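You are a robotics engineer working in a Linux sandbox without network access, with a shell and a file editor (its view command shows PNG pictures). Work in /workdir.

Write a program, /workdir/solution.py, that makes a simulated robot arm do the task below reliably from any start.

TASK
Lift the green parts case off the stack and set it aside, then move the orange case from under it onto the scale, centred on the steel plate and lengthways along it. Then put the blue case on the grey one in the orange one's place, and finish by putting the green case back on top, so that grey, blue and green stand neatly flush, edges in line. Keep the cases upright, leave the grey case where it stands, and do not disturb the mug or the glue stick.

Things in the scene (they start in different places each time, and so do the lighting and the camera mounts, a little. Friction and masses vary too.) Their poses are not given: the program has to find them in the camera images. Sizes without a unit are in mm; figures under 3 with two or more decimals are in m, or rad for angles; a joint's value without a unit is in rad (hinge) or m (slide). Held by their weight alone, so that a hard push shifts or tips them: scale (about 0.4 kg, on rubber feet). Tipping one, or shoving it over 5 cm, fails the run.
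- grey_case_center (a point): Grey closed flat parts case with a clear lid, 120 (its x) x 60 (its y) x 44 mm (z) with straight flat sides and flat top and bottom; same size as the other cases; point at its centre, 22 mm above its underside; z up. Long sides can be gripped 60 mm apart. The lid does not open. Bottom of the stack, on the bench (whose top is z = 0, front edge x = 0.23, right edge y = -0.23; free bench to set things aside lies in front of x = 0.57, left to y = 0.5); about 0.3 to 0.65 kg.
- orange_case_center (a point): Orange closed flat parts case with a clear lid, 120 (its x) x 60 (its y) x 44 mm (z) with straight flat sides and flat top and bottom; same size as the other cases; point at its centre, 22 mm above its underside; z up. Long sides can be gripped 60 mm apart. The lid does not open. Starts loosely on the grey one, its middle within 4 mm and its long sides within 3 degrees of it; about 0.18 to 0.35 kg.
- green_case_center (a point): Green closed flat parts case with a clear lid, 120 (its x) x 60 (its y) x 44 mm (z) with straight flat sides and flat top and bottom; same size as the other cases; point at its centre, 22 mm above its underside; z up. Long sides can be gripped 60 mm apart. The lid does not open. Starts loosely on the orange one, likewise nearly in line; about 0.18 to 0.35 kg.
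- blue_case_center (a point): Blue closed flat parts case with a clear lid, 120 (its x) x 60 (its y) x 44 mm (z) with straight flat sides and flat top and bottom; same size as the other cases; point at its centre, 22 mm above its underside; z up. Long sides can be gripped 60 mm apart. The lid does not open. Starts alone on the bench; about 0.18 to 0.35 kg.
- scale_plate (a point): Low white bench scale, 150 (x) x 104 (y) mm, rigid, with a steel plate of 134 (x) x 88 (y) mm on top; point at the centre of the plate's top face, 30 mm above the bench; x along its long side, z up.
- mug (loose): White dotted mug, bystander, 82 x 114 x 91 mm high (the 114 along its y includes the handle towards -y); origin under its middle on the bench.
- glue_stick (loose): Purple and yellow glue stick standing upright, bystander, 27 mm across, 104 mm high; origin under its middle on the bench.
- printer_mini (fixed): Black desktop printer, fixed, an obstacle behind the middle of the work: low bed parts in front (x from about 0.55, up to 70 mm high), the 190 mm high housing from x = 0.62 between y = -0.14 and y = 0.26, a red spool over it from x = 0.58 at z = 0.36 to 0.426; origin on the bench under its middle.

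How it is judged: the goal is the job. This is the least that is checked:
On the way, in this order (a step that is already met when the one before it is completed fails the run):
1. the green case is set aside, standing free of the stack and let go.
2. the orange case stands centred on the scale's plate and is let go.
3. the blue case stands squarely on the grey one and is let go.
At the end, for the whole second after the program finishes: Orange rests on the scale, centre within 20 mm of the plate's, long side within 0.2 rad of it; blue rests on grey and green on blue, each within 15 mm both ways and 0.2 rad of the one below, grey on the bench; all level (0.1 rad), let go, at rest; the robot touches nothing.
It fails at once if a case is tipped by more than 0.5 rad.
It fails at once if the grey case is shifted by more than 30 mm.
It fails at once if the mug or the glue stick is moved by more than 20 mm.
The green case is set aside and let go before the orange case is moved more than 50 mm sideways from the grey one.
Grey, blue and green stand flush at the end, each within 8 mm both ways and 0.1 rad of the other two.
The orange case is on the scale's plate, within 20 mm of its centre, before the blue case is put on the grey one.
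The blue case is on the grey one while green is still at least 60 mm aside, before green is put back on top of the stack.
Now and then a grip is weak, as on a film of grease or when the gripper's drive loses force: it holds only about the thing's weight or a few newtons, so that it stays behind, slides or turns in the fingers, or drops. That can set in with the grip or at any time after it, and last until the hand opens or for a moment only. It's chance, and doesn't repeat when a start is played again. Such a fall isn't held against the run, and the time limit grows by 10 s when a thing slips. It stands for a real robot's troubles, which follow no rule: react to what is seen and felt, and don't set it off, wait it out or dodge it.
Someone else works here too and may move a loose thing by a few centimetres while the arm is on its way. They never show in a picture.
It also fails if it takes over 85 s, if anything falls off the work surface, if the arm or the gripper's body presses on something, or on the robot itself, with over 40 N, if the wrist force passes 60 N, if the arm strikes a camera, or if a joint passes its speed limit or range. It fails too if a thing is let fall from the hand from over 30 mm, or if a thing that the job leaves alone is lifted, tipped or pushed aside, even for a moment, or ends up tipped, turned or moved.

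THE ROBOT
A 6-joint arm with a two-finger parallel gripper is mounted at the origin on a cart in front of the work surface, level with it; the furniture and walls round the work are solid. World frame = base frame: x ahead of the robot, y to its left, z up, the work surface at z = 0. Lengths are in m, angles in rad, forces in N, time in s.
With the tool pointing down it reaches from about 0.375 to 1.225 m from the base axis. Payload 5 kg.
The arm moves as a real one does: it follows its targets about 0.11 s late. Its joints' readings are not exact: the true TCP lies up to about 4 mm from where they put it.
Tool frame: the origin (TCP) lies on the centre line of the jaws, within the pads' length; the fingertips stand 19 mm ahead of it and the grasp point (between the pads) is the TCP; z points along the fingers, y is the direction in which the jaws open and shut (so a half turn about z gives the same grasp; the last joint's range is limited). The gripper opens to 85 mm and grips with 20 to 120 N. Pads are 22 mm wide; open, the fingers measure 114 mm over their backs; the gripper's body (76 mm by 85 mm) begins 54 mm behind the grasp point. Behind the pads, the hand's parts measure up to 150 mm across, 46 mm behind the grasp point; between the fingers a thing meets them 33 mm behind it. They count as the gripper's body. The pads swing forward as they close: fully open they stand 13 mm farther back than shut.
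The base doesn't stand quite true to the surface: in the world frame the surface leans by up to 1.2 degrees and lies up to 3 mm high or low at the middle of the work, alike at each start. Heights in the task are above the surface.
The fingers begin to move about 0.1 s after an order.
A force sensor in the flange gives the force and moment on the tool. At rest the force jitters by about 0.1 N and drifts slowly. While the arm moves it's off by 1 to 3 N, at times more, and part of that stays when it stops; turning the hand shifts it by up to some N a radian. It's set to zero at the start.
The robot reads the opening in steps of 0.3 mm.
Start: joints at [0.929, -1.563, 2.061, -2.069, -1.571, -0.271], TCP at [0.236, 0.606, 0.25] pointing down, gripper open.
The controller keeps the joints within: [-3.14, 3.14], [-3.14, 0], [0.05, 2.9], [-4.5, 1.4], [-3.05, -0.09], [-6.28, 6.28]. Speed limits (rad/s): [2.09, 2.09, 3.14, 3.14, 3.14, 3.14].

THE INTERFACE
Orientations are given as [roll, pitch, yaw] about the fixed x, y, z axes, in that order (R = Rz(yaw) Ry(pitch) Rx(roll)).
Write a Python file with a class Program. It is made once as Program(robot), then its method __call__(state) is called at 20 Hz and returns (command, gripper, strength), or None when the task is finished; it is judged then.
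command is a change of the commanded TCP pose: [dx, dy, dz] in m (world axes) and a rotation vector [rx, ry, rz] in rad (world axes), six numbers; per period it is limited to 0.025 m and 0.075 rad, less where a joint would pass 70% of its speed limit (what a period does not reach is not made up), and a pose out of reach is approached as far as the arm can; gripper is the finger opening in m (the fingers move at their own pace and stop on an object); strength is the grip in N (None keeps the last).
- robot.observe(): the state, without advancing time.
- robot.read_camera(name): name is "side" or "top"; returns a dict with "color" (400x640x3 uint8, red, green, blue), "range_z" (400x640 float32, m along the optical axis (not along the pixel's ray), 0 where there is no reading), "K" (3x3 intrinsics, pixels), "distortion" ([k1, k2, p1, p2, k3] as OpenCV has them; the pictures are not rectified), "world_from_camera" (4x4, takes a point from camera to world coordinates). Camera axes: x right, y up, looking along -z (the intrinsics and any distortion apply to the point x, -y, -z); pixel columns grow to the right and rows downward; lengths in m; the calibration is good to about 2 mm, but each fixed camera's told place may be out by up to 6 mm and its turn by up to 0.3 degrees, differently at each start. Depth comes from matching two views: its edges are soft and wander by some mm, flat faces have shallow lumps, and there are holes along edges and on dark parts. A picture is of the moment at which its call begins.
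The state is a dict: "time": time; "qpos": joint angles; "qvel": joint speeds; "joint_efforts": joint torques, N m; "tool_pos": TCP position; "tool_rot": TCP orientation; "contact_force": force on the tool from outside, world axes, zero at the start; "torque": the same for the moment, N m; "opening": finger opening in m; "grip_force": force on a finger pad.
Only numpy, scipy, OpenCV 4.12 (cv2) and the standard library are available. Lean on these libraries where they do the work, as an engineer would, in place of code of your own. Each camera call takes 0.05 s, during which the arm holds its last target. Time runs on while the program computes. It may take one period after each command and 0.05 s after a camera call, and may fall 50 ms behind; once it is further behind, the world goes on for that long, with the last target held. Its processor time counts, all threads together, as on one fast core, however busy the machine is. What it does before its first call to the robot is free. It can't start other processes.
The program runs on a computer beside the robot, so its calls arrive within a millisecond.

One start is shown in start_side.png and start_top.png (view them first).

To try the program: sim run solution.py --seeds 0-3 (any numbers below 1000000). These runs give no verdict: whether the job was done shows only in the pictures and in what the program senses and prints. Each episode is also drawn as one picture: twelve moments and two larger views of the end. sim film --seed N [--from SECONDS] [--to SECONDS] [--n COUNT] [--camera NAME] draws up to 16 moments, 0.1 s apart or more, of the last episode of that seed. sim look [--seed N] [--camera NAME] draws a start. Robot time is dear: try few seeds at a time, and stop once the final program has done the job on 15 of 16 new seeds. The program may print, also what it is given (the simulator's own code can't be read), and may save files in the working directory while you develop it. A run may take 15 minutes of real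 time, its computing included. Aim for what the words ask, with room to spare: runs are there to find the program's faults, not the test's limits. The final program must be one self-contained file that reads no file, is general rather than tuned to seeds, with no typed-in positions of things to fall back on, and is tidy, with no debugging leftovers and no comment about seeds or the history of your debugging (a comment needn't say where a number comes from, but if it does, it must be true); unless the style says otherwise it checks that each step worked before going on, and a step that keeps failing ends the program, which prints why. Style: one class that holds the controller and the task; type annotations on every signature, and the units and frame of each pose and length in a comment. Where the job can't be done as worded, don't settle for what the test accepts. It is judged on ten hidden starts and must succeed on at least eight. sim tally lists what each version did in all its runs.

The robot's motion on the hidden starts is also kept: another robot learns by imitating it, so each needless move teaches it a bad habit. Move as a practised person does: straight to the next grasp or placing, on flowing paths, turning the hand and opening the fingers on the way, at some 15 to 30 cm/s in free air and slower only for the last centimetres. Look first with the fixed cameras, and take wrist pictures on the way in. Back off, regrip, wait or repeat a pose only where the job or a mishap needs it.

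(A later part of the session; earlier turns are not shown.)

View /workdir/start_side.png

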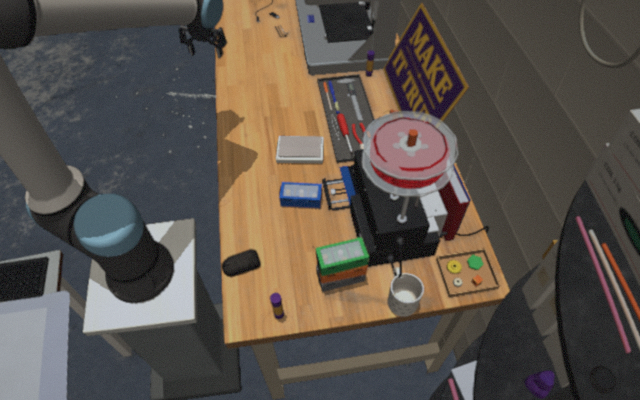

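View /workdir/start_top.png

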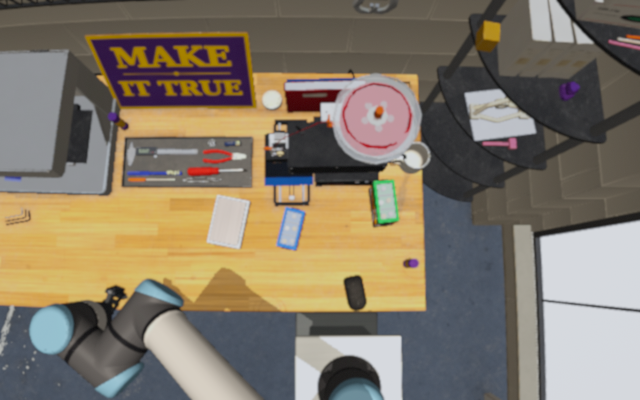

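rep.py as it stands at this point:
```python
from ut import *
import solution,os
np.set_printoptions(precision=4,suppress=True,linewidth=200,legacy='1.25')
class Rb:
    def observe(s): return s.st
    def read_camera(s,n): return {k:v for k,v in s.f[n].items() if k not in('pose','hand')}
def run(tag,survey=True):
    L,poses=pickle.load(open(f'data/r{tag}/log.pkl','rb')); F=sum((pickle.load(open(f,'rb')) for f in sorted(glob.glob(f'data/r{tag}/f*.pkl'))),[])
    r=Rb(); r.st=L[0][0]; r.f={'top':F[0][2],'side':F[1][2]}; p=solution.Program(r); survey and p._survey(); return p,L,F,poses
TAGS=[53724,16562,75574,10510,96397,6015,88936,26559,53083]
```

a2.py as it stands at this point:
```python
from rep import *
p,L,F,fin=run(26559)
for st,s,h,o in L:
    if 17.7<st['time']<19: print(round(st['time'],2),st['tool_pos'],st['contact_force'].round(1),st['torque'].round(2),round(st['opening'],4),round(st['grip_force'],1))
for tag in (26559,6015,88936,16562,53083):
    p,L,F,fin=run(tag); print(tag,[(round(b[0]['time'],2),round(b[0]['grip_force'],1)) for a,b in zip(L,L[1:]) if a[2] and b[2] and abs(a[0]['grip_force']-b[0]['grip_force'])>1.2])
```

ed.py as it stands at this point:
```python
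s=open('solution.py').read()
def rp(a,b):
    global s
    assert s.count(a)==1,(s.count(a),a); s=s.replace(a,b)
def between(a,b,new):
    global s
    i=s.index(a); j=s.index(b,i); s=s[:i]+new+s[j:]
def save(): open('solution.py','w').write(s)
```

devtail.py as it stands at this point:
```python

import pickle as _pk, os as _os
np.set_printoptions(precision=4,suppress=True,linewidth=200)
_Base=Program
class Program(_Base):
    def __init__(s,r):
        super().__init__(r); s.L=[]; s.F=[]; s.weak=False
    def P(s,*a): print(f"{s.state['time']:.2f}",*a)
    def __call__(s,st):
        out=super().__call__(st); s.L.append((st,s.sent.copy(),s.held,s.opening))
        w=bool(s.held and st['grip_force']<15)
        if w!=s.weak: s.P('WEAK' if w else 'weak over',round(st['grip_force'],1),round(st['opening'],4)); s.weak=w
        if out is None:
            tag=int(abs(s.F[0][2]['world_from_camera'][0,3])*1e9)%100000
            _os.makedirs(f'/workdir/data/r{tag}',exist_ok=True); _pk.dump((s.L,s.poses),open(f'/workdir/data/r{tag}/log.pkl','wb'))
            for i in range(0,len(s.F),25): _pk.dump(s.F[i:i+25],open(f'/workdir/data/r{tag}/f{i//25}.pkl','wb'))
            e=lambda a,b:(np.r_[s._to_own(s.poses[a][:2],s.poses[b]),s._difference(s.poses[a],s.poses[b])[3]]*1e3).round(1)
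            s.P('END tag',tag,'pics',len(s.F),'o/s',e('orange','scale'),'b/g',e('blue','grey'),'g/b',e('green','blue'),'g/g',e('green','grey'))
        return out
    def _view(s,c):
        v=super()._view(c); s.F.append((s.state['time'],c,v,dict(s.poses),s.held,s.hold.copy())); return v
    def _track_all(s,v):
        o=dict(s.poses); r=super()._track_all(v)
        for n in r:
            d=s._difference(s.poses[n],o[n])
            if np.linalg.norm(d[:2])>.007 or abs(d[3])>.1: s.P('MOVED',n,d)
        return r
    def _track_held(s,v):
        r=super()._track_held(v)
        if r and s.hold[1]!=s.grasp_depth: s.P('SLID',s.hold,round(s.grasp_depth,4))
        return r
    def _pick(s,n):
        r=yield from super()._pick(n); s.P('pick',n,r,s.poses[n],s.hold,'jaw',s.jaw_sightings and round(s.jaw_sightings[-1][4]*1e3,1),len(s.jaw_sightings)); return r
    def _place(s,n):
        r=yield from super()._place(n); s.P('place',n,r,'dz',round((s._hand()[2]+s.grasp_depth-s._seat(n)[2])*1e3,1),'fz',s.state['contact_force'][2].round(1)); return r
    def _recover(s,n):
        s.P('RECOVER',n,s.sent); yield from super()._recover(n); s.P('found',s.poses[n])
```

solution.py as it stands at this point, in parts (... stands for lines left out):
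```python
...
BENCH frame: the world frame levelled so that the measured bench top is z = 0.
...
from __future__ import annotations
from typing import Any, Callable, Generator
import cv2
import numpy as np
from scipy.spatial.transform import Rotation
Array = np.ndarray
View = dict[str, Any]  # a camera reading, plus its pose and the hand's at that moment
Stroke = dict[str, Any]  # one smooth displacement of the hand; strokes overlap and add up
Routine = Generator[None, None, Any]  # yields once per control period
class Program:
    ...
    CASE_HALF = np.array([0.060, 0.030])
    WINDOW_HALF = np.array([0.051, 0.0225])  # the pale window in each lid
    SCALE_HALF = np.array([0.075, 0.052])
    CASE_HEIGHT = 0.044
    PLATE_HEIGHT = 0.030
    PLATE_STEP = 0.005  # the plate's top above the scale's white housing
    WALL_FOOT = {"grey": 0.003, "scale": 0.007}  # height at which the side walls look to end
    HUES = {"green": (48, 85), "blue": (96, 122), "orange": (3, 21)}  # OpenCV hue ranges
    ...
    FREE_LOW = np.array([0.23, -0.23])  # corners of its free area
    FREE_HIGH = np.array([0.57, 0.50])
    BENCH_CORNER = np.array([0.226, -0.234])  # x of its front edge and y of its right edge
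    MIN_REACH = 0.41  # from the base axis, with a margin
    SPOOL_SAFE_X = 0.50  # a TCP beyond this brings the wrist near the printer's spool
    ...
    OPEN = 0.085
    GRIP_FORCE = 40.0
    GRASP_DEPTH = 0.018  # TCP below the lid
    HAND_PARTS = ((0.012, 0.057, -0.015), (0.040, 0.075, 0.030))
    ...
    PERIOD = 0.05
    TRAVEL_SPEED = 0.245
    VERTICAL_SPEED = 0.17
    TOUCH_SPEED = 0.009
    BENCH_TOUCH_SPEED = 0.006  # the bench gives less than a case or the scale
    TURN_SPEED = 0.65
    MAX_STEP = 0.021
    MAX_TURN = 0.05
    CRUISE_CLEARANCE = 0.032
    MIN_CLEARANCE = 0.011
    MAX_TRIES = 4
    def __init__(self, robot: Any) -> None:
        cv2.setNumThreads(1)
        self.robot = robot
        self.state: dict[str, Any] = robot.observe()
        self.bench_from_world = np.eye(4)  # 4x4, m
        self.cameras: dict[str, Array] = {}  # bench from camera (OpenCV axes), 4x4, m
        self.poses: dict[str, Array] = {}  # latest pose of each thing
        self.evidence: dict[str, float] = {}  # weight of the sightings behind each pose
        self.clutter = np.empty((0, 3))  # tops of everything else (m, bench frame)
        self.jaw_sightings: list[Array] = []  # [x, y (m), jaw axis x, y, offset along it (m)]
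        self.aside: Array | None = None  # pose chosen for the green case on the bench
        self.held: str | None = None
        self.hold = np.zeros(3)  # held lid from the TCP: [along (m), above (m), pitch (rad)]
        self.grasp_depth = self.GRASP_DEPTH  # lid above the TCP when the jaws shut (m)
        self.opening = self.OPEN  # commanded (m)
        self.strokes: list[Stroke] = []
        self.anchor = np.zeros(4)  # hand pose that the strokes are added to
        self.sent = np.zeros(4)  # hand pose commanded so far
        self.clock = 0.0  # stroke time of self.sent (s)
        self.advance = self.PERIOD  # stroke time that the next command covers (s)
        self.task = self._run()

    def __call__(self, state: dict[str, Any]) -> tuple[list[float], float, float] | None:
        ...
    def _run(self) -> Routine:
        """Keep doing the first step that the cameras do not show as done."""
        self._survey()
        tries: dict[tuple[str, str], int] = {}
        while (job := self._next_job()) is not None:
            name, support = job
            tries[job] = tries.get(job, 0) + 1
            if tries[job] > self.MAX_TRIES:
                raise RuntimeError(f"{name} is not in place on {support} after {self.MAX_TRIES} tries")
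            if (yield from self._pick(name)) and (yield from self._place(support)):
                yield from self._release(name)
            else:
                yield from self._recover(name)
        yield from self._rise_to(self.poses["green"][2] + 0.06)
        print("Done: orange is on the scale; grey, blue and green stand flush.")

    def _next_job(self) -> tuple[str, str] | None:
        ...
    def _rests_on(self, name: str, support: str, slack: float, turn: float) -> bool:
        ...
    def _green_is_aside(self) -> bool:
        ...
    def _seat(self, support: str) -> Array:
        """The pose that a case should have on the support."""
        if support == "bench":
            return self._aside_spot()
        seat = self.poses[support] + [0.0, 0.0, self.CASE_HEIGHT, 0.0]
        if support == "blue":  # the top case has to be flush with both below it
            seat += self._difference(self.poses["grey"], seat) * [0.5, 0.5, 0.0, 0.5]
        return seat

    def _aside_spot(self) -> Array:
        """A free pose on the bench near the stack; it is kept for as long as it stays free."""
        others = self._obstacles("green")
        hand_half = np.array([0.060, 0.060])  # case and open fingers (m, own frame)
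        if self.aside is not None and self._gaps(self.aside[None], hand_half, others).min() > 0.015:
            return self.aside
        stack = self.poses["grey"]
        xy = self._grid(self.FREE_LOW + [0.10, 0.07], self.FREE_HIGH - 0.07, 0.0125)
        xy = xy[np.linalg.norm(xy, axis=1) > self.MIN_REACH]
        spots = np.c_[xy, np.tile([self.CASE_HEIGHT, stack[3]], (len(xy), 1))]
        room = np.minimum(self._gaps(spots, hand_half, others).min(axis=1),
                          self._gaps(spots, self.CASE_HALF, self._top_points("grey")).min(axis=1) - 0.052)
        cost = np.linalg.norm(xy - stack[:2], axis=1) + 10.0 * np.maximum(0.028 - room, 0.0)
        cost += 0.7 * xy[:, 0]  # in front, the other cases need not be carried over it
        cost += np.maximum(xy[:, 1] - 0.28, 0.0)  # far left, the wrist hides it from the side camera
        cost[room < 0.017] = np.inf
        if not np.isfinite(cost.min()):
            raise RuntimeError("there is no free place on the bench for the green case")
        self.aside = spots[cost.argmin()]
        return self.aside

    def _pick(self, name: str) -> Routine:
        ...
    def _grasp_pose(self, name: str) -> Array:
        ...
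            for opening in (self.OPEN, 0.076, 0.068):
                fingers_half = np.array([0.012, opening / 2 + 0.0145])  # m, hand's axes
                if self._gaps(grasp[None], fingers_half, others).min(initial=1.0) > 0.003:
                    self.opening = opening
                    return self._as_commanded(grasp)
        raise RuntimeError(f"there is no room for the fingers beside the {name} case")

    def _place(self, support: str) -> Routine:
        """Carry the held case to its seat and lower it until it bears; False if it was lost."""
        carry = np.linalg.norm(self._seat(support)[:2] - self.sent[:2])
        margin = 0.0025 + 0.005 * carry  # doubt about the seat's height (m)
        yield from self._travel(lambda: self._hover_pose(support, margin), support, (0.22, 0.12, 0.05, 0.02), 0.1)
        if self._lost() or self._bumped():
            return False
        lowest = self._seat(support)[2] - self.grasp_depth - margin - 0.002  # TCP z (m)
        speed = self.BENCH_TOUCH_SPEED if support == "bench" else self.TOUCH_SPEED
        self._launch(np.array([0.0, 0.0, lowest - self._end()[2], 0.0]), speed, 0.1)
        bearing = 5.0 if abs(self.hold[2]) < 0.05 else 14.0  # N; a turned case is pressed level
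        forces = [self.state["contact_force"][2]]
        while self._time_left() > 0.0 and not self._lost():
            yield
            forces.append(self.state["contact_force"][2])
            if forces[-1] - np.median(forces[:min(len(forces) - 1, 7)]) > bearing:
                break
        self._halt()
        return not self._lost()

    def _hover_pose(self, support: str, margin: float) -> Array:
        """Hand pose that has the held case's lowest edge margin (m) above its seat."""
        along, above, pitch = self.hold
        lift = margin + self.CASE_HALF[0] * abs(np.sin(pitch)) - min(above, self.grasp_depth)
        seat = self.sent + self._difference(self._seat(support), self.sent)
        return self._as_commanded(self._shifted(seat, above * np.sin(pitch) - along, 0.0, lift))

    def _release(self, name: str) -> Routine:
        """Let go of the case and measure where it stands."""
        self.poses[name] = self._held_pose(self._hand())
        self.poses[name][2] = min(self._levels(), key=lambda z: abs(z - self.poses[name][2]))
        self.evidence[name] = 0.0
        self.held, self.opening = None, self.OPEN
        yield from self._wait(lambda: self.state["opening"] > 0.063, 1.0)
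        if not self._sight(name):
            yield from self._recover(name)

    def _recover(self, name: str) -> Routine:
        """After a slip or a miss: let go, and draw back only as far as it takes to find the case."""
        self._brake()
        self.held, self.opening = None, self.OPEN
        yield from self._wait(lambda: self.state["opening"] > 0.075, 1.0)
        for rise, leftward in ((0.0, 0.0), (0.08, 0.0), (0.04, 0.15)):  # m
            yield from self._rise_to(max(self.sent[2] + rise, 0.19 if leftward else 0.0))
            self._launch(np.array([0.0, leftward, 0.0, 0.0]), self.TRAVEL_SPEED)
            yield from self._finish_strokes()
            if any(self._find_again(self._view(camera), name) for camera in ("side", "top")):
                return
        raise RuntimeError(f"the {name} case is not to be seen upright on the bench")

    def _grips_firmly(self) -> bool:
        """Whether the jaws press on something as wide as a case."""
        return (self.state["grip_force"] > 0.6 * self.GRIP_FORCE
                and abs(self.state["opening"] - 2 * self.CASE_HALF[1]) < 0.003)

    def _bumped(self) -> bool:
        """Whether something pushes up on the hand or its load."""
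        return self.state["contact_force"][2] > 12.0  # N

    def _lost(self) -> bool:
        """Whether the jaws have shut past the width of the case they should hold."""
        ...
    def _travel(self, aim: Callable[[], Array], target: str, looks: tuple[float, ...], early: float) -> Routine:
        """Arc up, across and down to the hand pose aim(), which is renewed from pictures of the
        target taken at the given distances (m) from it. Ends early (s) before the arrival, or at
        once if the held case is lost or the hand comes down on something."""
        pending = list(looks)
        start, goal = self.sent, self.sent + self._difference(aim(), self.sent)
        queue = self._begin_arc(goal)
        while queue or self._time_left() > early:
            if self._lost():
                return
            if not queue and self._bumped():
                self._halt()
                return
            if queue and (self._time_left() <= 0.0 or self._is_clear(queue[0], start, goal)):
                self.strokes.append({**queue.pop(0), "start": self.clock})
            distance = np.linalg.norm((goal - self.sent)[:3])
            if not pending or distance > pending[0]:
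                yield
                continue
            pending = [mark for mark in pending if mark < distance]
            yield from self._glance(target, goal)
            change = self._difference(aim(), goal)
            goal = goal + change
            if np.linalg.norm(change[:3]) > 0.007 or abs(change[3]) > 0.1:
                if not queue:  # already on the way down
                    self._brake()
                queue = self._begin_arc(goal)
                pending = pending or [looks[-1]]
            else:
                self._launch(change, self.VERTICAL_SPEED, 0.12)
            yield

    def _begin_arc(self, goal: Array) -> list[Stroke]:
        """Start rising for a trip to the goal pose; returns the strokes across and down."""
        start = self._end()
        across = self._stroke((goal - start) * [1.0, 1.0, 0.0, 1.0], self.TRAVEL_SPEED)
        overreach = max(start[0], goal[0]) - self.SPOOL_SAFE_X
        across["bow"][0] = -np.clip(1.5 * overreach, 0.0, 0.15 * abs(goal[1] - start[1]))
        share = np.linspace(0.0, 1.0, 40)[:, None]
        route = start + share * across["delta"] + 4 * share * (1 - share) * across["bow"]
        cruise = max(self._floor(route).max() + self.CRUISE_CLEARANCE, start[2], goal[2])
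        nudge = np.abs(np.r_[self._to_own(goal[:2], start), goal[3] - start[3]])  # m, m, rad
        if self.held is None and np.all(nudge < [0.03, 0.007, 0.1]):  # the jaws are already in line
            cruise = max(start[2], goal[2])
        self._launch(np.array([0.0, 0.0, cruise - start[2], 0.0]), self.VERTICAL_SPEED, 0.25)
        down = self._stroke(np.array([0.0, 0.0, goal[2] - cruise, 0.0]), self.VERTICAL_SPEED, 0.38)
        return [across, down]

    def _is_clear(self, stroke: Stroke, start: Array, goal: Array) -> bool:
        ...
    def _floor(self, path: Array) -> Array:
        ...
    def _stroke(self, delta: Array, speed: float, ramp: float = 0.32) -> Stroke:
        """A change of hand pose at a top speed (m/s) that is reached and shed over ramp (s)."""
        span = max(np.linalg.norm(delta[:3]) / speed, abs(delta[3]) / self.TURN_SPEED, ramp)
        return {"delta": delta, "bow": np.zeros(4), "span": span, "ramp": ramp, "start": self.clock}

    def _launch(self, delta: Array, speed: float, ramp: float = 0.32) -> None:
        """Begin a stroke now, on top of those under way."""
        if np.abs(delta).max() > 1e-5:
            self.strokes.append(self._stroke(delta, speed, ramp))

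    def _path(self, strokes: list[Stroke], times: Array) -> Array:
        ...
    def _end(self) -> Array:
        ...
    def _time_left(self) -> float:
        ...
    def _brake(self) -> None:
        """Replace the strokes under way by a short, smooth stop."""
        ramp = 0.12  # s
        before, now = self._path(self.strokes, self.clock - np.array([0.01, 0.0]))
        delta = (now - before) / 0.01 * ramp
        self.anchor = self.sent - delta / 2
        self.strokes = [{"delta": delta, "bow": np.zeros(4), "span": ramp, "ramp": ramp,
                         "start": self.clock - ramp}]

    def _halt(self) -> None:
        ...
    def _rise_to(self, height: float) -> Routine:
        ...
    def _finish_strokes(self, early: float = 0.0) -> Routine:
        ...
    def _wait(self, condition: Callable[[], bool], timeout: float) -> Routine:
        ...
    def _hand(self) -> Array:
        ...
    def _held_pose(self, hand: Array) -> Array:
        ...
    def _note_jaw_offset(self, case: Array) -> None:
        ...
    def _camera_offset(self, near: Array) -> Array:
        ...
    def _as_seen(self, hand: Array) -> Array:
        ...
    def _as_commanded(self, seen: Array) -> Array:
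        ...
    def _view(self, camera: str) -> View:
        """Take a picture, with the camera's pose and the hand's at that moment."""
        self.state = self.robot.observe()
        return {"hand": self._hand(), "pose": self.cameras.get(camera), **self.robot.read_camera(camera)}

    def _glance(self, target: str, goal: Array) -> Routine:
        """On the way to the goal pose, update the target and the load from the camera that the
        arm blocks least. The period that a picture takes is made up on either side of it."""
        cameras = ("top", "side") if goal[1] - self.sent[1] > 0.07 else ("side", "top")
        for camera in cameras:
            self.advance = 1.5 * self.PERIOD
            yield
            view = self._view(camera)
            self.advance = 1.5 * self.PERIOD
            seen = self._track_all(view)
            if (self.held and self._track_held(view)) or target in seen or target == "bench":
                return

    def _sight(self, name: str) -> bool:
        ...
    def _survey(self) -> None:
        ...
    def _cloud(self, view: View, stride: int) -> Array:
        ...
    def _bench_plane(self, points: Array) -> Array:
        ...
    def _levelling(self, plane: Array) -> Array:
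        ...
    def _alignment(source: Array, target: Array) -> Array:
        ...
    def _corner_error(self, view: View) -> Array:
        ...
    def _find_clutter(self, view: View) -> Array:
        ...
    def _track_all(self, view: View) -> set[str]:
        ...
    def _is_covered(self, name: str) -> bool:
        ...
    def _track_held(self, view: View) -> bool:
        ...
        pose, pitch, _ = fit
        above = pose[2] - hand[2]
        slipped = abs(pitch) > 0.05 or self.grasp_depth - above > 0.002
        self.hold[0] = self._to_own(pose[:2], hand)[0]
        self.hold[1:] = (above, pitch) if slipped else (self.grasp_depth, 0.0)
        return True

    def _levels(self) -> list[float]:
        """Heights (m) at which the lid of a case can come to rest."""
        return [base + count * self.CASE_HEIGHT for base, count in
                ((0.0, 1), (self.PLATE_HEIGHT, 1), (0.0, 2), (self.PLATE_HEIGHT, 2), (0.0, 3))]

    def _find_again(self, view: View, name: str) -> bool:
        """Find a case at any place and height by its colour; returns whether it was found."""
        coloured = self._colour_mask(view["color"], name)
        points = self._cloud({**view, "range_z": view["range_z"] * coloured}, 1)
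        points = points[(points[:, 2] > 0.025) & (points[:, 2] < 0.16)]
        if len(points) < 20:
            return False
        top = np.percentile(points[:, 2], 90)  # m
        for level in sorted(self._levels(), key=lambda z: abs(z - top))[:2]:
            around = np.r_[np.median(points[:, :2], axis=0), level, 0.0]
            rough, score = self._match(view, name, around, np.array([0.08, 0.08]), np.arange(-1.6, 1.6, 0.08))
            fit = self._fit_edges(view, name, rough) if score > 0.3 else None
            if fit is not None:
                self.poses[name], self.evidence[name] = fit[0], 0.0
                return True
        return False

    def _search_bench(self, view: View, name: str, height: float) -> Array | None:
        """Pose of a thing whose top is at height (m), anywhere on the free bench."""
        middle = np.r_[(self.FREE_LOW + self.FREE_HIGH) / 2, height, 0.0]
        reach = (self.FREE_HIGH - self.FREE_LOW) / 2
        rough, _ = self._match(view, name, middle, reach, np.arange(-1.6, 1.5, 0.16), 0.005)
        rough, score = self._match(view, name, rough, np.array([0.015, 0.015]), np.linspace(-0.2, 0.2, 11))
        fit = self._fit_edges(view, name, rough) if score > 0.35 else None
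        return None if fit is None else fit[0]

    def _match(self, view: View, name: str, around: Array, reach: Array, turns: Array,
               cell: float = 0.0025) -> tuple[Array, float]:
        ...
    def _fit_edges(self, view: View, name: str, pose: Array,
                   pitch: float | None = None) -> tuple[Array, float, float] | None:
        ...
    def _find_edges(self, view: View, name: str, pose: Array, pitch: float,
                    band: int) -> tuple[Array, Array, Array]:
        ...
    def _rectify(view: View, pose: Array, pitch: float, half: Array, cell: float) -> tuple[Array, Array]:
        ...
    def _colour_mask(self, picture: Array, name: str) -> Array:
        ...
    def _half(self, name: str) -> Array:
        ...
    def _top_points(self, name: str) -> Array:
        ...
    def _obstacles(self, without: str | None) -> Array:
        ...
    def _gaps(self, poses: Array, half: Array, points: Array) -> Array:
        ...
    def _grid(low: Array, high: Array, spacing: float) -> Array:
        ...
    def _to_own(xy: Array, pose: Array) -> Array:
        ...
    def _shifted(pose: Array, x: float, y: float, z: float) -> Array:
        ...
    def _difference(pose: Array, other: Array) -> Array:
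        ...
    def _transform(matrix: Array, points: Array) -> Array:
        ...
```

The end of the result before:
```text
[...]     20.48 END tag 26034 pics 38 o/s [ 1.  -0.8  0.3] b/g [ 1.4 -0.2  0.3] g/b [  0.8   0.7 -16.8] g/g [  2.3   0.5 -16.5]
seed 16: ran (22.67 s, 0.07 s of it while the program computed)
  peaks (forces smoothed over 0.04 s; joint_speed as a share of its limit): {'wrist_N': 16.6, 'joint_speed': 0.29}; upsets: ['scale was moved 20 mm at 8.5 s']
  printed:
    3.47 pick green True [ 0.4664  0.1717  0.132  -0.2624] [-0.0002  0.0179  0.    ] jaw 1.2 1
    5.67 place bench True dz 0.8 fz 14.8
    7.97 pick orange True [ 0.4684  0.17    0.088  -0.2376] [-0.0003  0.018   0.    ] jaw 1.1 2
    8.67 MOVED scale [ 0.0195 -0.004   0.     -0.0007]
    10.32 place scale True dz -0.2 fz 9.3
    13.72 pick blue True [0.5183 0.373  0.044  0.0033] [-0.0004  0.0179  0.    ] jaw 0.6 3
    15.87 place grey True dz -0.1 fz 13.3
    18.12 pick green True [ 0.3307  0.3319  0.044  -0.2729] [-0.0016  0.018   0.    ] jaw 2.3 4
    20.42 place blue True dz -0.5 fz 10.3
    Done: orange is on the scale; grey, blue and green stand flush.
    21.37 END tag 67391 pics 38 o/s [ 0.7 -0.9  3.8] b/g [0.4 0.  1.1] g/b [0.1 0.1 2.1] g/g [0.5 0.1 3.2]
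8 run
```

```bash
cd /workdir; cat > a2.py <<'E'
from rep import *
import sys
p,L,F,fin=run(int(sys.argv[1]),False)
for st,s,h,o in L:
    if float(sys.argv[2])<st['time']<float(sys.argv[3]): print(round(st['time'],2),st['tool_pos'],st['contact_force'].round(1),st['torque'].round(2),round(st['opening'],4),round(st['grip_force'],1))
E
python3 a2.py 4795 3.05 4.4; echo; python3 a2.py 99151 13.3 14.5; echo;  python3 a2.py 99151 15.2 17.7 | awk 'NR%3==0'; sim film --seed 12 --from 3.2 --to 5.9 --n 12 --camera side
```

```text
3.08 [0.4714 0.1576 0.1133] [0.3 1.7 0.8] [-0.04  0.01 -0.01] 0.0729 0.0
3.12 [0.4714 0.1577 0.1133] [0.3 1.7 0.5] [-0.04  0.02 -0.02] 0.0658 0.0
3.17 [0.4715 0.1577 0.1133] [-7.1  2.3 15.9] [ 0.17  1.95 -0.01] 0.0596 38.8
3.27 [0.4716 0.1577 0.1135] [0.9 1.7 0.4] [ 0.04 -0.21 -0.01] 0.0596 44.8
3.38 [0.4712 0.1577 0.1138] [ 0.2  1.2 -3.5] [-0.06 -0.01 -0.01] 0.0596 44.4
3.42 [0.471  0.1577 0.1153] [ 0.4  1.8 -2.8] [-0.07  0.02 -0.01] 0.0598 13.5
3.48 [0.4709 0.1578 0.1186] [ 0.1  1.  -2.6] [-0.28 -0.12 -0.  ] 0.0598 6.1
3.52 [0.4704 0.1582 0.1234] [ 0.7  0.9 -0.9] [-0.34 -0.2   0.  ] 0.0598 5.0
3.58 [0.4688 0.1595 0.129 ] [ 1.6 -0.3 -0.7] [-0.39 -0.26 -0.01] 0.0598 4.1
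3.62 [0.4654 0.162  0.1346] [ 1.8 -1.3 -0.6] [-0.43 -0.3  -0.01] 0.0598 3.3
3.67 [0.4598 0.166  0.1392] [ 2.1  0.1 -1.3] [-0.22 -0.17 -0.02] 0.0585 49.3
3.73 [0.4522 0.1712 0.1422] [ 0.8 -0.3 -1.6] [-0.18 -0.12 -0.02] 0.0585 49.3
3.77 [0.4433 0.1774 0.1439] [-0.4  0.5 -0.8] [-0.11 -0.06 -0.02] 0.0585 49.3
3.83 [0.4337 0.184  0.1442] [-1.   1.7 -2.2] [-0.09 -0.02 -0.01] 0.0585 49.3
3.88 [0.4238 0.1908 0.1433] [ 0.3  2.  -2.4] [-0.07  0.02 -0.02] 0.0585 49.3
3.92 [0.4138 0.1977 0.1411] [-0.   3.2 -2.1] [-0.06  0.    0.  ] 0.0585 49.3
3.98 [0.4038 0.2046 0.1373] [ 1.9  1.7 -0. ] [-0.05  0.01 -0.01] 0.0585 49.3
4.03 [0.3936 0.2117 0.1318] [1.9 2.3 0.7] [-0.2  -0.14 -0.02] 0.0585 49.3
4.12 [0.3737 0.2247 0.1178] [-0.6  1.9 -2.9] [-0.12  0.15 -0.02] 0.0585 49.3
4.17 [0.3665 0.2299 0.112 ] [-2.1  3.4 -2.1] [ 0.17  0.2  -0.01] 0.0585 49.3
4.22 [0.3605 0.2335 0.1072] [-2.4  3.3 -4.3] [ 0.15  0.34 -0.02] 0.0585 49.3
4.28 [0.3572 0.2356 0.1049] [-0.8  2.4 -3.3] [ 0.03  0.15 -0.02] 0.0585 49.3
4.33 [0.3552 0.237  0.1036] [ 0.5  2.6 -2.9] [-0.05  0.01 -0.01] 0.0585 49.3
4.38 [0.3531 0.2383 0.1024] [ 1.2  1.6 -2.2] [-0.1  -0.07 -0.01] 0.0585 49.3

13.33 [0.4949 0.391  0.0246] [-3.2 -3.7 -0.2] [ 0.04 -0.03  0.09] 0.0729 0.0
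13.38 [0.4949 0.3911 0.0246] [-3.2 -3.4 -0.3] [ 0.03 -0.02  0.09] 0.0658 0.0
13.43 [0.495  0.3911 0.0246] [-8.3 -4.  16.5] [-0.46  0.94  0.06] 0.0596 38.6
13.53 [0.4951 0.3912 0.0248] [-2.8 -2.7  1.6] [ 0.07 -0.18  0.1 ] 0.0596 44.4
13.58 [0.4951 0.3911 0.0248] [-3.3 -2.8 -3.2] [ 0.05 -0.07  0.09] 0.0596 43.7
13.63 [0.4948 0.3908 0.0255] [-3.1 -2.8 -4.1] [ 0.1  -0.03  0.08] 0.0596 43.6
13.68 [0.4946 0.39   0.0276] [-2.8 -1.9 -4.7] [ 0.19 -0.02  0.08] 0.0596 43.6
13.73 [0.4943 0.3877 0.0319] [-2.5 -1.  -4.7] [ 0.27 -0.05  0.09] 0.0596 43.6
13.78 [0.4941 0.3834 0.0381] [-3.  -0.7 -3.9] [ 0.32 -0.05  0.08] 0.0593 43.5
13.83 [0.4936 0.3766 0.0455] [-2.7 -0.4 -4.2] [ 0.31 -0.04  0.09] 0.0593 43.5
13.88 [0.4932 0.3673 0.0539] [-2.8  0.2 -3.2] [ 0.46 -0.07  0.07] 0.0593 43.5
13.98 [0.4919 0.3463 0.0703] [-2.1 -1.4 -3.3] [ 0.32 -0.06  0.08] 0.0593 43.5
14.03 [0.491  0.3356 0.0776] [-2.8  0.1 -3. ] [ 0.28 -0.02  0.08] 0.0593 43.6
14.08 [0.4902 0.3228 0.0859] [-4.6 -1.  -0.3] [ 0.03 -0.03  0.08] 0.0593 43.6
14.13 [0.4894 0.3099 0.0933] [-3.6 -2.3 -0.9] [-0.01 -0.03  0.08] 0.0593 43.6
14.18 [0.4886 0.2973 0.0988] [-3.7 -2.7 -1.7] [ 0.   -0.04  0.08] 0.0593 43.6
14.23 [0.4876 0.2849 0.1025] [-4.8 -3.8 -1.9] [ 0.01 -0.03  0.08] 0.0593 43.6
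14.28 [0.4866 0.2723 0.1049] [-3.9 -0.7 -3.3] [ 0.31 -0.03  0.08] 0.0593 43.6
14.38 [0.4846 0.2481 0.1075] [-2.9 -1.4 -4.3] [0.3  0.01 0.09] 0.0593 43.6
14.43 [0.4838 0.2368 0.1083] [-2.  -2.1 -2.1] [ 0.15 -0.06  0.09] 0.0593 43.6
14.48 [0.4827 0.2242 0.1089] [-3.6 -2.2 -2.9] [ 0.01 -0.02  0.08] 0.0593 43.6

15.33 [0.4768 0.1464 0.0825] [-4.  -3.4 -2.7] [ 0.03 -0.03  0.09] 0.0593 43.6
15.48 [0.4768 0.1464 0.0812] [-3.8 -3.3 -2.3] [ 0.04 -0.01  0.1 ] 0.0593 43.6
15.63 [0.4768 0.1464 0.0798] [-3.6 -3.4 -1.9] [ 0.03 -0.03  0.09] 0.0593 43.4
15.78 [0.4768 0.1463 0.0785] [-3.7 -3.  -1.8] [ 0.02 -0.03  0.09] 0.0593 43.3
15.93 [0.4772 0.1464 0.0774] [-4.2 -2.1  4.6] [0.16 0.12 0.07] 0.0593 45.0
16.08 [0.4773 0.1463 0.0762] [-4.5 -1.9  4.8] [0.19 0.01 0.07] 0.0593 47.1
16.23 [0.4773 0.1463 0.0748] [-3.9 -2.2  4.5] [ 0.18 -0.02  0.07] 0.0593 49.4
16.38 [0.4773 0.1463 0.0735] [-3.6 -2.   5.4] [ 0.18 -0.01  0.08] 0.0593 51.8
16.53 [0.4774 0.1463 0.0722] [-4.1 -2.3  5.3] [ 0.17 -0.03  0.07] 0.0593 54.3
16.68 [0.4773 0.1463 0.0708] [-4.1 -2.   4.2] [ 0.11 -0.05  0.07] 0.0593 46.2
16.83 [0.4773 0.1463 0.0694] [-3.7 -2.6  4.5] [ 0.08 -0.02  0.07] 0.0596 45.9
16.98 [0.4773 0.1463 0.0681] [-3.5 -2.9  4. ] [ 0.06 -0.03  0.07] 0.0596 45.9
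17.13 [0.4773 0.1463 0.0667] [-3.5 -3.1  4.7] [ 0.04 -0.04  0.07] 0.0596 45.9
17.28 [0.4773 0.1463 0.0654] [-3.8 -3.1  4. ] [ 0.01 -0.02  0.07] 0.0596 45.9
17.43 [0.4773 0.1463 0.0642] [-3.9 -3.1  4.4] [ 0.   -0.05  0.06] 0.0596 45.9
17.58 [0.4771 0.1463 0.0641] [-3.8 -3.1  0.7] [ 0.05 -0.01  0.1 ] 0.0653 0.0
picture: /workdir/pics/part_0_12.png
```

View /workdir/pics/part_0_12.png

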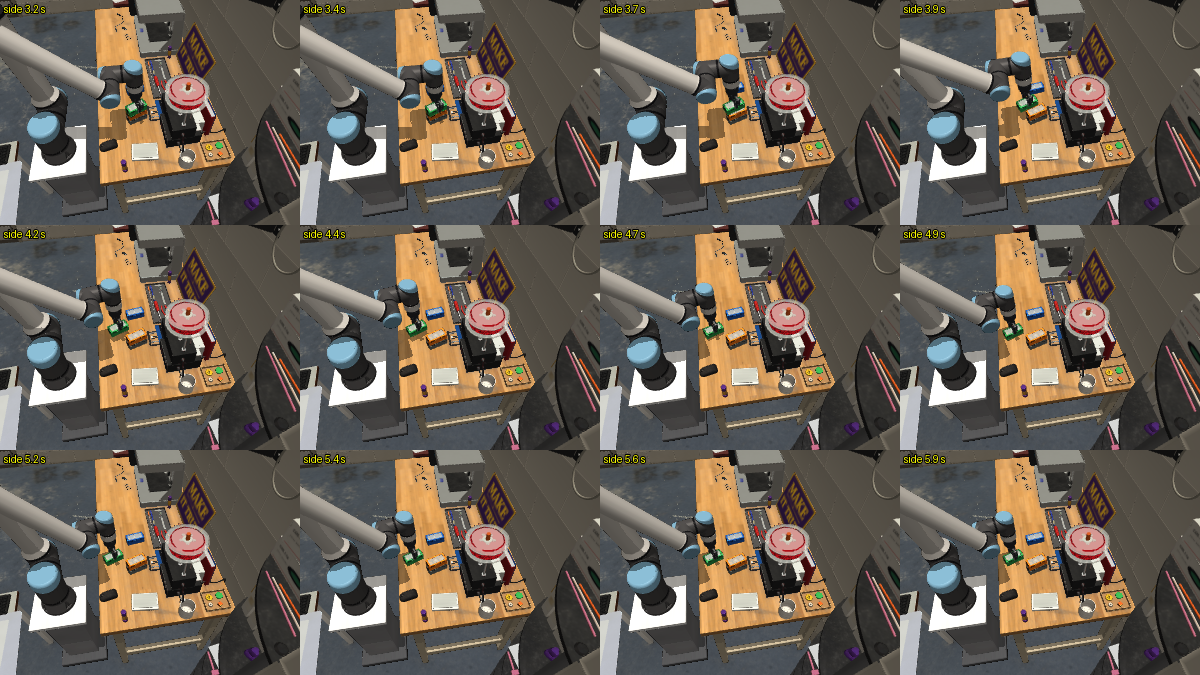

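```bash
cd /workdir; cat > e5.py <<'E'
from ed import *
rp("""            if (yield from self._pick(name)) and (yield from self._place(support)):
                yield from self._release(name)
            else:
                yield from self._recover(name)
""","""            self.aside = None
            if not ((yield from self._pick(name)) and (yield from self._place(support))):
                yield from self._recover(name)
""")
rp('''        """The pose that a case should have on the support."""
''','''        """The pose that a case should have on the support; "origin" is where it was picked up."""
        if support == "origin":
            return self.poses[self.held]
''')
rp("cost[room < 0.017]","cost[room < 0.022]")
between("    def _place(","    def _hover_pose",'''    def _place(self, support: str) -> Routine:
        """Carry the held case to its seat, lower it until it bears and let go; returns whether it
        is then seen standing. A case that slips as it is lifted is put back to be gripped anew."""
        carry = np.linalg.norm(self._seat(support)[:2] - self.sent[:2])
        margin = 0.0025 + 0.004 * carry  # doubt about the seat's height (m)
        yield from self._travel(lambda: self._hover_pose(support, margin), support, (0.22, 0.12, 0.05, 0.02), 0.1)
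        if self._lost() or self._bumped():
            return False
        if support != "origin" and self._lift_failed():
            self._halt()
            yield from self._glance("origin", self.sent)
            return (yield from self._place("origin"))
        depth = 2 * margin + 0.004 + self.CASE_HALF[0] * abs(np.sin(self.hold[2]))  # m
        speed = self.BENCH_TOUCH_SPEED if self._seat(support)[2] < 0.05 else self.TOUCH_SPEED
        self._launch(np.array([0.0, 0.0, -depth, 0.0]), speed, 0.1)
        bearing = 5.0 if abs(self.hold[2]) < 0.05 else 14.0  # N; a turned case is pressed level
        forces = [self.state["contact_force"][2]]
        while self._time_left() > 0.0 and not self._lost():
            yield
            if self.state["contact_force"][2] - np.median(forces[:7]) > bearing:
                break
            forces.append(self.state["contact_force"][2])
        self._halt()
        return not self._lost() and (yield from self._release(self._seat(support)[2]))

''')
between("    def _release(","    def _recover",'''    def _release(self, height: float) -> Routine:
        """Let go of the case, whose lid is at height (m); returns whether it is then seen."""
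        name = self.held
        self.poses[name], self.evidence[name] = self._held_pose(self._hand()), 0.0
        self.poses[name][2] = height
        self.held, self.opening = None, self.OPEN
        yield from self._wait(lambda: self.state["opening"] > 0.063, 1.0)
        return self._sight(name)

''')
rp("    def _bumped(self)",'''    def _lift_failed(self) -> bool:
        """Whether the grip is weak or the held case has slid while still over where it stood."""
        if self.held is None or (self._grips_firmly() and self.grasp_depth - self.hold[1] < 0.006):
            return False
        return bool(np.linalg.norm((self._held_pose(self._hand()) - self.poses[self.held])[:2]) < 0.015)

    def _grip_changed(self) -> bool:
        """Whether the grip feels different than when the last picture was taken."""
        return self.held is not None and (abs(self.state["grip_force"] - self.pictured["grip_force"]) > 8.0
                                          or abs(self.state["opening"] - self.pictured["opening"]) > 0.0007)

    def _bumped(self)''')
rp("        self.bench_from_world = np.eye(4)","        self.pictured = self.state  # the state when the last picture was taken\n        self.bench_from_world = np.eye(4)")
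rp("        self.state = self.robot.observe()\n        return {","        self.state = self.pictured = self.robot.observe()\n        return {")
between('''        once if the held case is lost or''',"    def _begin_arc",'''        once if the lift fails, the held case is lost or the hand comes down on something."""
        start, goal = self.sent, self.sent + self._difference(aim(), self.sent)
        queue = self._begin_arc(goal)
        pending = [mark for mark in looks if mark < np.linalg.norm((goal - start)[:3]) - 0.02]
        lifting = self.held is not None and target != "origin"  # not yet seen to come along
        while queue or self._time_left() > early:
            if self._lost() or (target != "origin" and self._lift_failed()):
                return
            if not queue and self._bumped():
                self._halt()
                return
            free = not lifting or self.sent[2] - start[2] > 0.012
            if queue and (self._time_left() <= 0.0 or (free and self._is_clear(queue[0], start, goal))):
                self._start(queue.pop(0))
            distance = np.linalg.norm((goal - self.sent)[:3])
            lifted = lifting and self._hand()[2] - start[2] > 0.006
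            if lifted or (pending and distance < pending[0]) or (not lifting and self._grip_changed()):
                lifting = False
                pending = [mark for mark in pending if mark < distance]
                yield from self._glance(target, self.sent if lifted else goal)
                change = self._difference(aim(), goal)
                goal = goal + change
                if np.linalg.norm(change[:3]) < 0.007 and abs(change[3]) < 0.1:
                    self._launch(change, self.VERTICAL_SPEED, 0.12)
                elif len(queue) < 2 and self._is_clear(self._stroke(change, self.VERTICAL_SPEED, 0.2), start, goal):
                    self._launch(change, self.VERTICAL_SPEED, 0.2)
                else:
                    self._brake()
                    queue = self._begin_arc(goal)
                    pending = pending or [looks[-1]]
                if lifted and self._lift_failed():
                    return
            yield

''')
rp('''        if self.held is None and np.all(nudge < [0.03, 0.007, 0.1]):  # the jaws are already in line''',
   '''        if np.all(nudge < [0.03, 0.02 if self.held else 0.007, 0.1]):  # too near to need an arc''')
rp('''        """Begin a stroke now, on top of those under way."""
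        if np.abs(delta).max() > 1e-5:
            self.strokes.append(self._stroke(delta, speed, ramp))
''','''        """Make a stroke (speed in m/s, ramp in s) and begin it."""
        self._start(self._stroke(delta, speed, ramp))

    def _start(self, stroke: Stroke) -> None:
        """Begin a stroke now, on top of those under way."""
        if np.abs(stroke["delta"]).max() > 1e-5:
            self.strokes.append({**stroke, "start": self.clock})
''')
rp("self.anchor = self.sent - delta / 2","self.anchor = now - delta / 2")
rp('''        span = max(np.linalg.norm(delta[:3]) / speed''','''        ramp = min(ramp, 0.08 + 2.0 * np.sqrt(np.linalg.norm(delta * [1.0, 1.0, 1.0, 0.1])))  # brief if small
        span = max(np.linalg.norm(delta[:3]) / speed''')
rp('''        cameras = ("top", "side") if goal[1] - self.sent[1] > 0.07 else ("side", "top")
        for camera in cameras:
''','''        behind_arm = goal[1] - self.sent[1] > 0.07 and not self._grip_changed()
        for camera in ("top", "side") if behind_arm else ("side", "top"):
''')
rp('''            if (self.held and self._track_held(view)) or target in seen or target == "bench":
                return
''','''            if self.held and self._track_held(view):
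                return
            if (target in seen or target == "bench") and (behind_arm or not self.held):
                return
''')
between("    def _levels(","    def _search_bench",'''    def _find_again(self, view: View, name: str) -> bool:
        """Search for a case at each height where it can stand level; returns whether it was found."""
        for base in (0.0, self.PLATE_HEIGHT, self.CASE_HEIGHT, self.PLATE_HEIGHT + self.CASE_HEIGHT,
                     2 * self.CASE_HEIGHT):
            pose = self._search_bench(view, name, base + self.CASE_HEIGHT)
            if pose is None:
                continue
            _, height = self._rectify(view, pose, 0.0, self.WINDOW_HALF - 0.006, 0.003)
            if abs(np.median(height[np.abs(height) < 0.022])) < 0.007:
                self.poses[name], self.evidence[name] = pose, 0.0
                return True
        return False

''')
save()
E
python3 e5.py; cat > a7.py <<'E'
from rep import *
import time
for tag in (99151,4795,4434,53083):
    p,L,F,fin=run(tag,False); ok=miss=bad=0; T0=time.time(); k=0
    for (t,c,v,poses,held,hold),nx in list(zip(F[2:],F[3:]))[::2]:
        for n in('green','orange','blue'):
            p.poses=dict(poses); p.held=held
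            if n==held or p._is_covered(n): continue
            k+=1; vis=p._fit_edges(v,n,poses[n])
            if p._find_again(v,n):
                d=p._difference(p.poses[n],poses[n])
                if np.linalg.norm(d[:3])>.006: bad+=1; print('  bad',t,c,n,d)
                else: ok+=1
            elif vis and vis[2]>.35: miss+=1; print('  miss',t,c,n,vis[2])
    print(tag,ok,miss,bad,(time.time()-T0)/k)
E
python3 a7.py
python3 - <<'E'
s=open('/workdir/devtail.py').read()
i=s.index("    def _place"); j=s.index("    def _recover")
s=s[:i]+'''    def _place(s,n):
        if n=='origin': s.P('PUT BACK',s.hold,s._hand())
        r=yield from super()._place(n)
        if not r: s.P('place failed',n)
        return r
    def _release(s,h):
        s.P('release',s.held,'dz',round((s._hand()[2]+s.grasp_depth-h)*1e3,1),'fz',s.state['contact_force'][2].round(1)); return (yield from super()._release(h))
'''+s[j:]
open('/workdir/devtail.py','w').write(s)
E
cat > faulttail.py <<'E'

_Dev=Program
class Program(_Dev):
    """bench test of the recovery code: the wrapper loosens the jaws behind the program's back"""
    done=set(); mode=None
    def __call__(s,st):
        st=dict(st)
        if s.mode and not s.held: s.mode=None
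        if s.mode=='drop': st['opening']=0.03
        if s.mode=='grease': st['grip_force']=44.; st['opening']=.0596
        out=super().__call__(st)
        if out is None: return None
        if s.held and not s.mode and s.held not in s.done:
            z=s._hand()[2]+s.grasp_depth
            if s.held=='green': s.mode='grease'
            if s.held=='blue' and z>.0455: s.mode='weak'
            if s.held=='orange' and np.linalg.norm((s._hand()-s.poses['scale'])[:2])<.03 and z<.074+.025: s.mode='drop'
            if s.mode: s.done.add(s.held); s.P('FAULT',s.mode)
        return (out[0],.063,out[2]) if s.mode and s.held else out
    def _view(s,c):
        v=super()._view(c)
        if s.mode=='grease': s.state=s.pictured=dict(s.state,grip_force=44.,opening=.0596)
        return v
E
cat solution.py devtail.py > dev.py; cat dev.py faulttail.py > fault.py; (sim run fault.py --seeds 0; sim run dev.py --seeds 17-19) | cut -c1-230 | grep -v drawn
```

```text
  bad 17.5833 side blue [-0.0005 -0.      0.014  -0.0088]
  bad 17.8333 side blue [-0.0004  0.0001  0.014  -0.0031]
99151 36 0 2 0.033554782258703356
4795 35 0 0 0.03260097720406272
4434 35 0 0 0.03331559354608709
53083 42 0 0 0.0358589632170541
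seed 0: ran (32.78 s, 0.13 s of it while the program computed)
  peaks (forces smoothed over 0.04 s; joint_speed as a share of its limit): {'wrist_N': 12.4, 'joint_speed': 0.38}
  printed:
    4.17 pick green True [ 0.505  -0.0904  0.132  -0.3104] [0.    0.018 0.   ] jaw -1.3 1
    4.17 FAULT grease
    4.58 SLID [0.0002 0.0021 0.0003] 0.018
    4.67 SLID [ 0.0014 -0.01    0.0008] 0.018
    4.67 PUT BACK [ 0.0014 -0.01    0.0008] [ 0.5043 -0.087   0.1396 -0.307 ]
    6.28 release green dz 21.7 fz 0.1
    7.42 pick green True [ 0.5053 -0.0895  0.132  -0.3091] [0.0001 0.018  0.    ] jaw -1.3 2
    10.57 release green dz -0.3 fz 7.6
    13.47 pick orange True [ 0.5034 -0.0891  0.088  -0.2689] [0.0002 0.018  0.    ] jaw -1.2 3
    15.88 FAULT drop
    16.02 place failed scale
    16.02 RECOVER orange [ 0.4826  0.3851  0.0612 -0.2529]
    16.23 found [ 0.4864  0.3824  0.074  -0.2391]
    18.52 pick blue True [0.4776 0.1238 0.044  0.2859] [-0.0013  0.018   0.    ] jaw -2.2 4
    18.77 FAULT weak
    18.98 WEAK 1.1 0.0631
    19.02 SLID [-0.0054 -0.0123  0.0287] 0.018
    19.02 PUT BACK [-0.0054 -0.0123  0.0287] [0.4782 0.1195 0.0618 0.2721]
    21.27 release blue dz 28.3 fz 5.1
    21.27 weak over 2.2 0.0631
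    22.77 pick blue True [0.4749 0.1203 0.044  0.2528] [-0.     0.018  0.   ] jaw -2.1 5
    24.88 release blue dz 0.5 fz 7.8
    27.73 pick green True [ 0.3431  0.2327  0.044  -0.3143] [-0.0022  0.018   0.    ] jaw 0.8 6
    30.48 release green dz 0.8 fz 9.8
    Done: orange is on the scale; grey, blue and green stand flush.
    31.43 END tag 53724 pics 49 o/s [ 2.   0.2 -0. ] b/g [-0.   0.3  1.6] g/b [-0.1 -0.2  8.3] g/g [-0.1  0.1 10. ]
1 run
seed 17: ran (22.9 s, 0.15 s of it while the program computed)
  peaks (forces smoothed over 0.04 s; joint_speed as a share of its limit): {'wrist_N': 14.83, 'joint_speed': 0.31}
  printed:
    3.13 pick green True [ 0.5359  0.3739  0.132  -0.1192] [-0.0005  0.0179  0.    ] jaw 3.0 1
    5.58 release green dz -0.3 fz 13.6
    7.93 pick orange True [ 0.5352  0.3729  0.088  -0.0868] [-0.0009  0.0179  0.    ] jaw 2.2 2
    11.43 release orange dz -0.3 fz 11.6
    14.03 pick blue True [0.4741 0.145  0.044  0.0802] [-0.0014  0.018   0.    ] jaw 0.6 3
    16.13 release blue dz 0.7 fz 8.4
    18.38 pick green True [ 0.3424  0.28    0.044  -0.107 ] [-0.0006  0.018   0.    ] jaw 2.3 4
    20.58 release green dz 0.5 fz 3.7
    Done: orange is on the scale; grey, blue and green stand flush.
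    21.53 END tag 80140 pics 37 o/s [ 0.4 -1.1  2.2] b/g [ 0.7 -0.4 -1.9] g/b [-0.4  0.5 -6.3] g/g [ 0.3  0.1 -8.2]
seed 18: ran (21.99 s, 0.09 s of it while the program computed)
  peaks (forces smoothed over 0.04 s; joint_speed as a share of its limit): {'wrist_N': 14.98, 'joint_speed': 0.32}; upsets: ['scale was moved 35 mm at 8.3 s']
  printed:
    3.39 pick green True [ 0.4694  0.1661  0.132  -0.2635] [0.0001 0.0179 0.    ] jaw 1.5 1
    5.49 release green dz 0.4 fz 12.7
    7.59 pick orange True [ 0.4697  0.1645  0.088  -0.2382] [-0.0001  0.018   0.    ] jaw 1.1 2
    8.59 MOVED scale [ 0.0085  0.0361  0.     -0.0029]
    9.84 release orange dz -0.1 fz 12.0
    13.44 pick blue True [ 0.4886 -0.1206  0.044   0.1293] [-0.0012  0.018   0.    ] jaw -0.4 3
    14.89 SLID [-0.0002  0.0157  0.0032] 0.018
    15.89 release blue dz -0.5 fz 6.4
    17.89 pick green True [ 0.4395  0.0154  0.044  -0.2609] [0.0002 0.018  0.    ] jaw 0.8 4
    18.89 SLID [0.0005 0.0159 0.0025] 0.018
    19.74 release green dz -0.1 fz 10.1
    Done: orange is on the scale; grey, blue and green stand flush.
    20.69 END tag 5539 pics 38 o/s [-0.3  2.4 -4.4] b/g [ 0.7 -0.5  3.7] g/b [ 0.2  0.4 -4.2] g/g [ 0.8 -0.1 -0.5]
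seed 19: ran (23.17 s, 0.07 s of it while the program computed)
  peaks (forces smoothed over 0.04 s; joint_speed as a share of its limit): {'wrist_N': 16.94, 'joint_speed': 0.3}
  printed:
    3.52 pick green True [ 0.4772  0.1673  0.132  -0.3405] [-0.0002  0.018   0.    ] jaw 0.2 1
    6.08 release green dz -0.3 fz 11.2
    8.38 pick orange True [ 0.4762  0.1656  0.088  -0.3024] [-0.     0.018  0.   ] jaw 0.3 2
    10.53 release orange dz 0.9 fz 14.4
    13.97 pick blue True [ 0.5054  0.4073  0.044  -0.0362] [-0.0002  0.0177  0.    ] jaw 0.3 2
    14.32 SLID [-0.0003  0.0153  0.0006] 0.0177
    16.27 release blue dz 0.2 fz 13.2
    18.57 pick green True [ 0.3301  0.3301  0.044  -0.3457] [-0.0006  0.018   0.    ] jaw 0.4 3
    20.93 release green dz 0.7 fz 10.4
    Done: orange is on the scale; grey, blue and green stand flush.
    21.88 END tag 27977 pics 39 o/s [ 0.9 -0.4 -5. ] b/g [ 0.6 -0.1 -3.5] g/b [1.3 0.2 2.4] g/g [ 1.9  0.1 -1.2]
3 run
```

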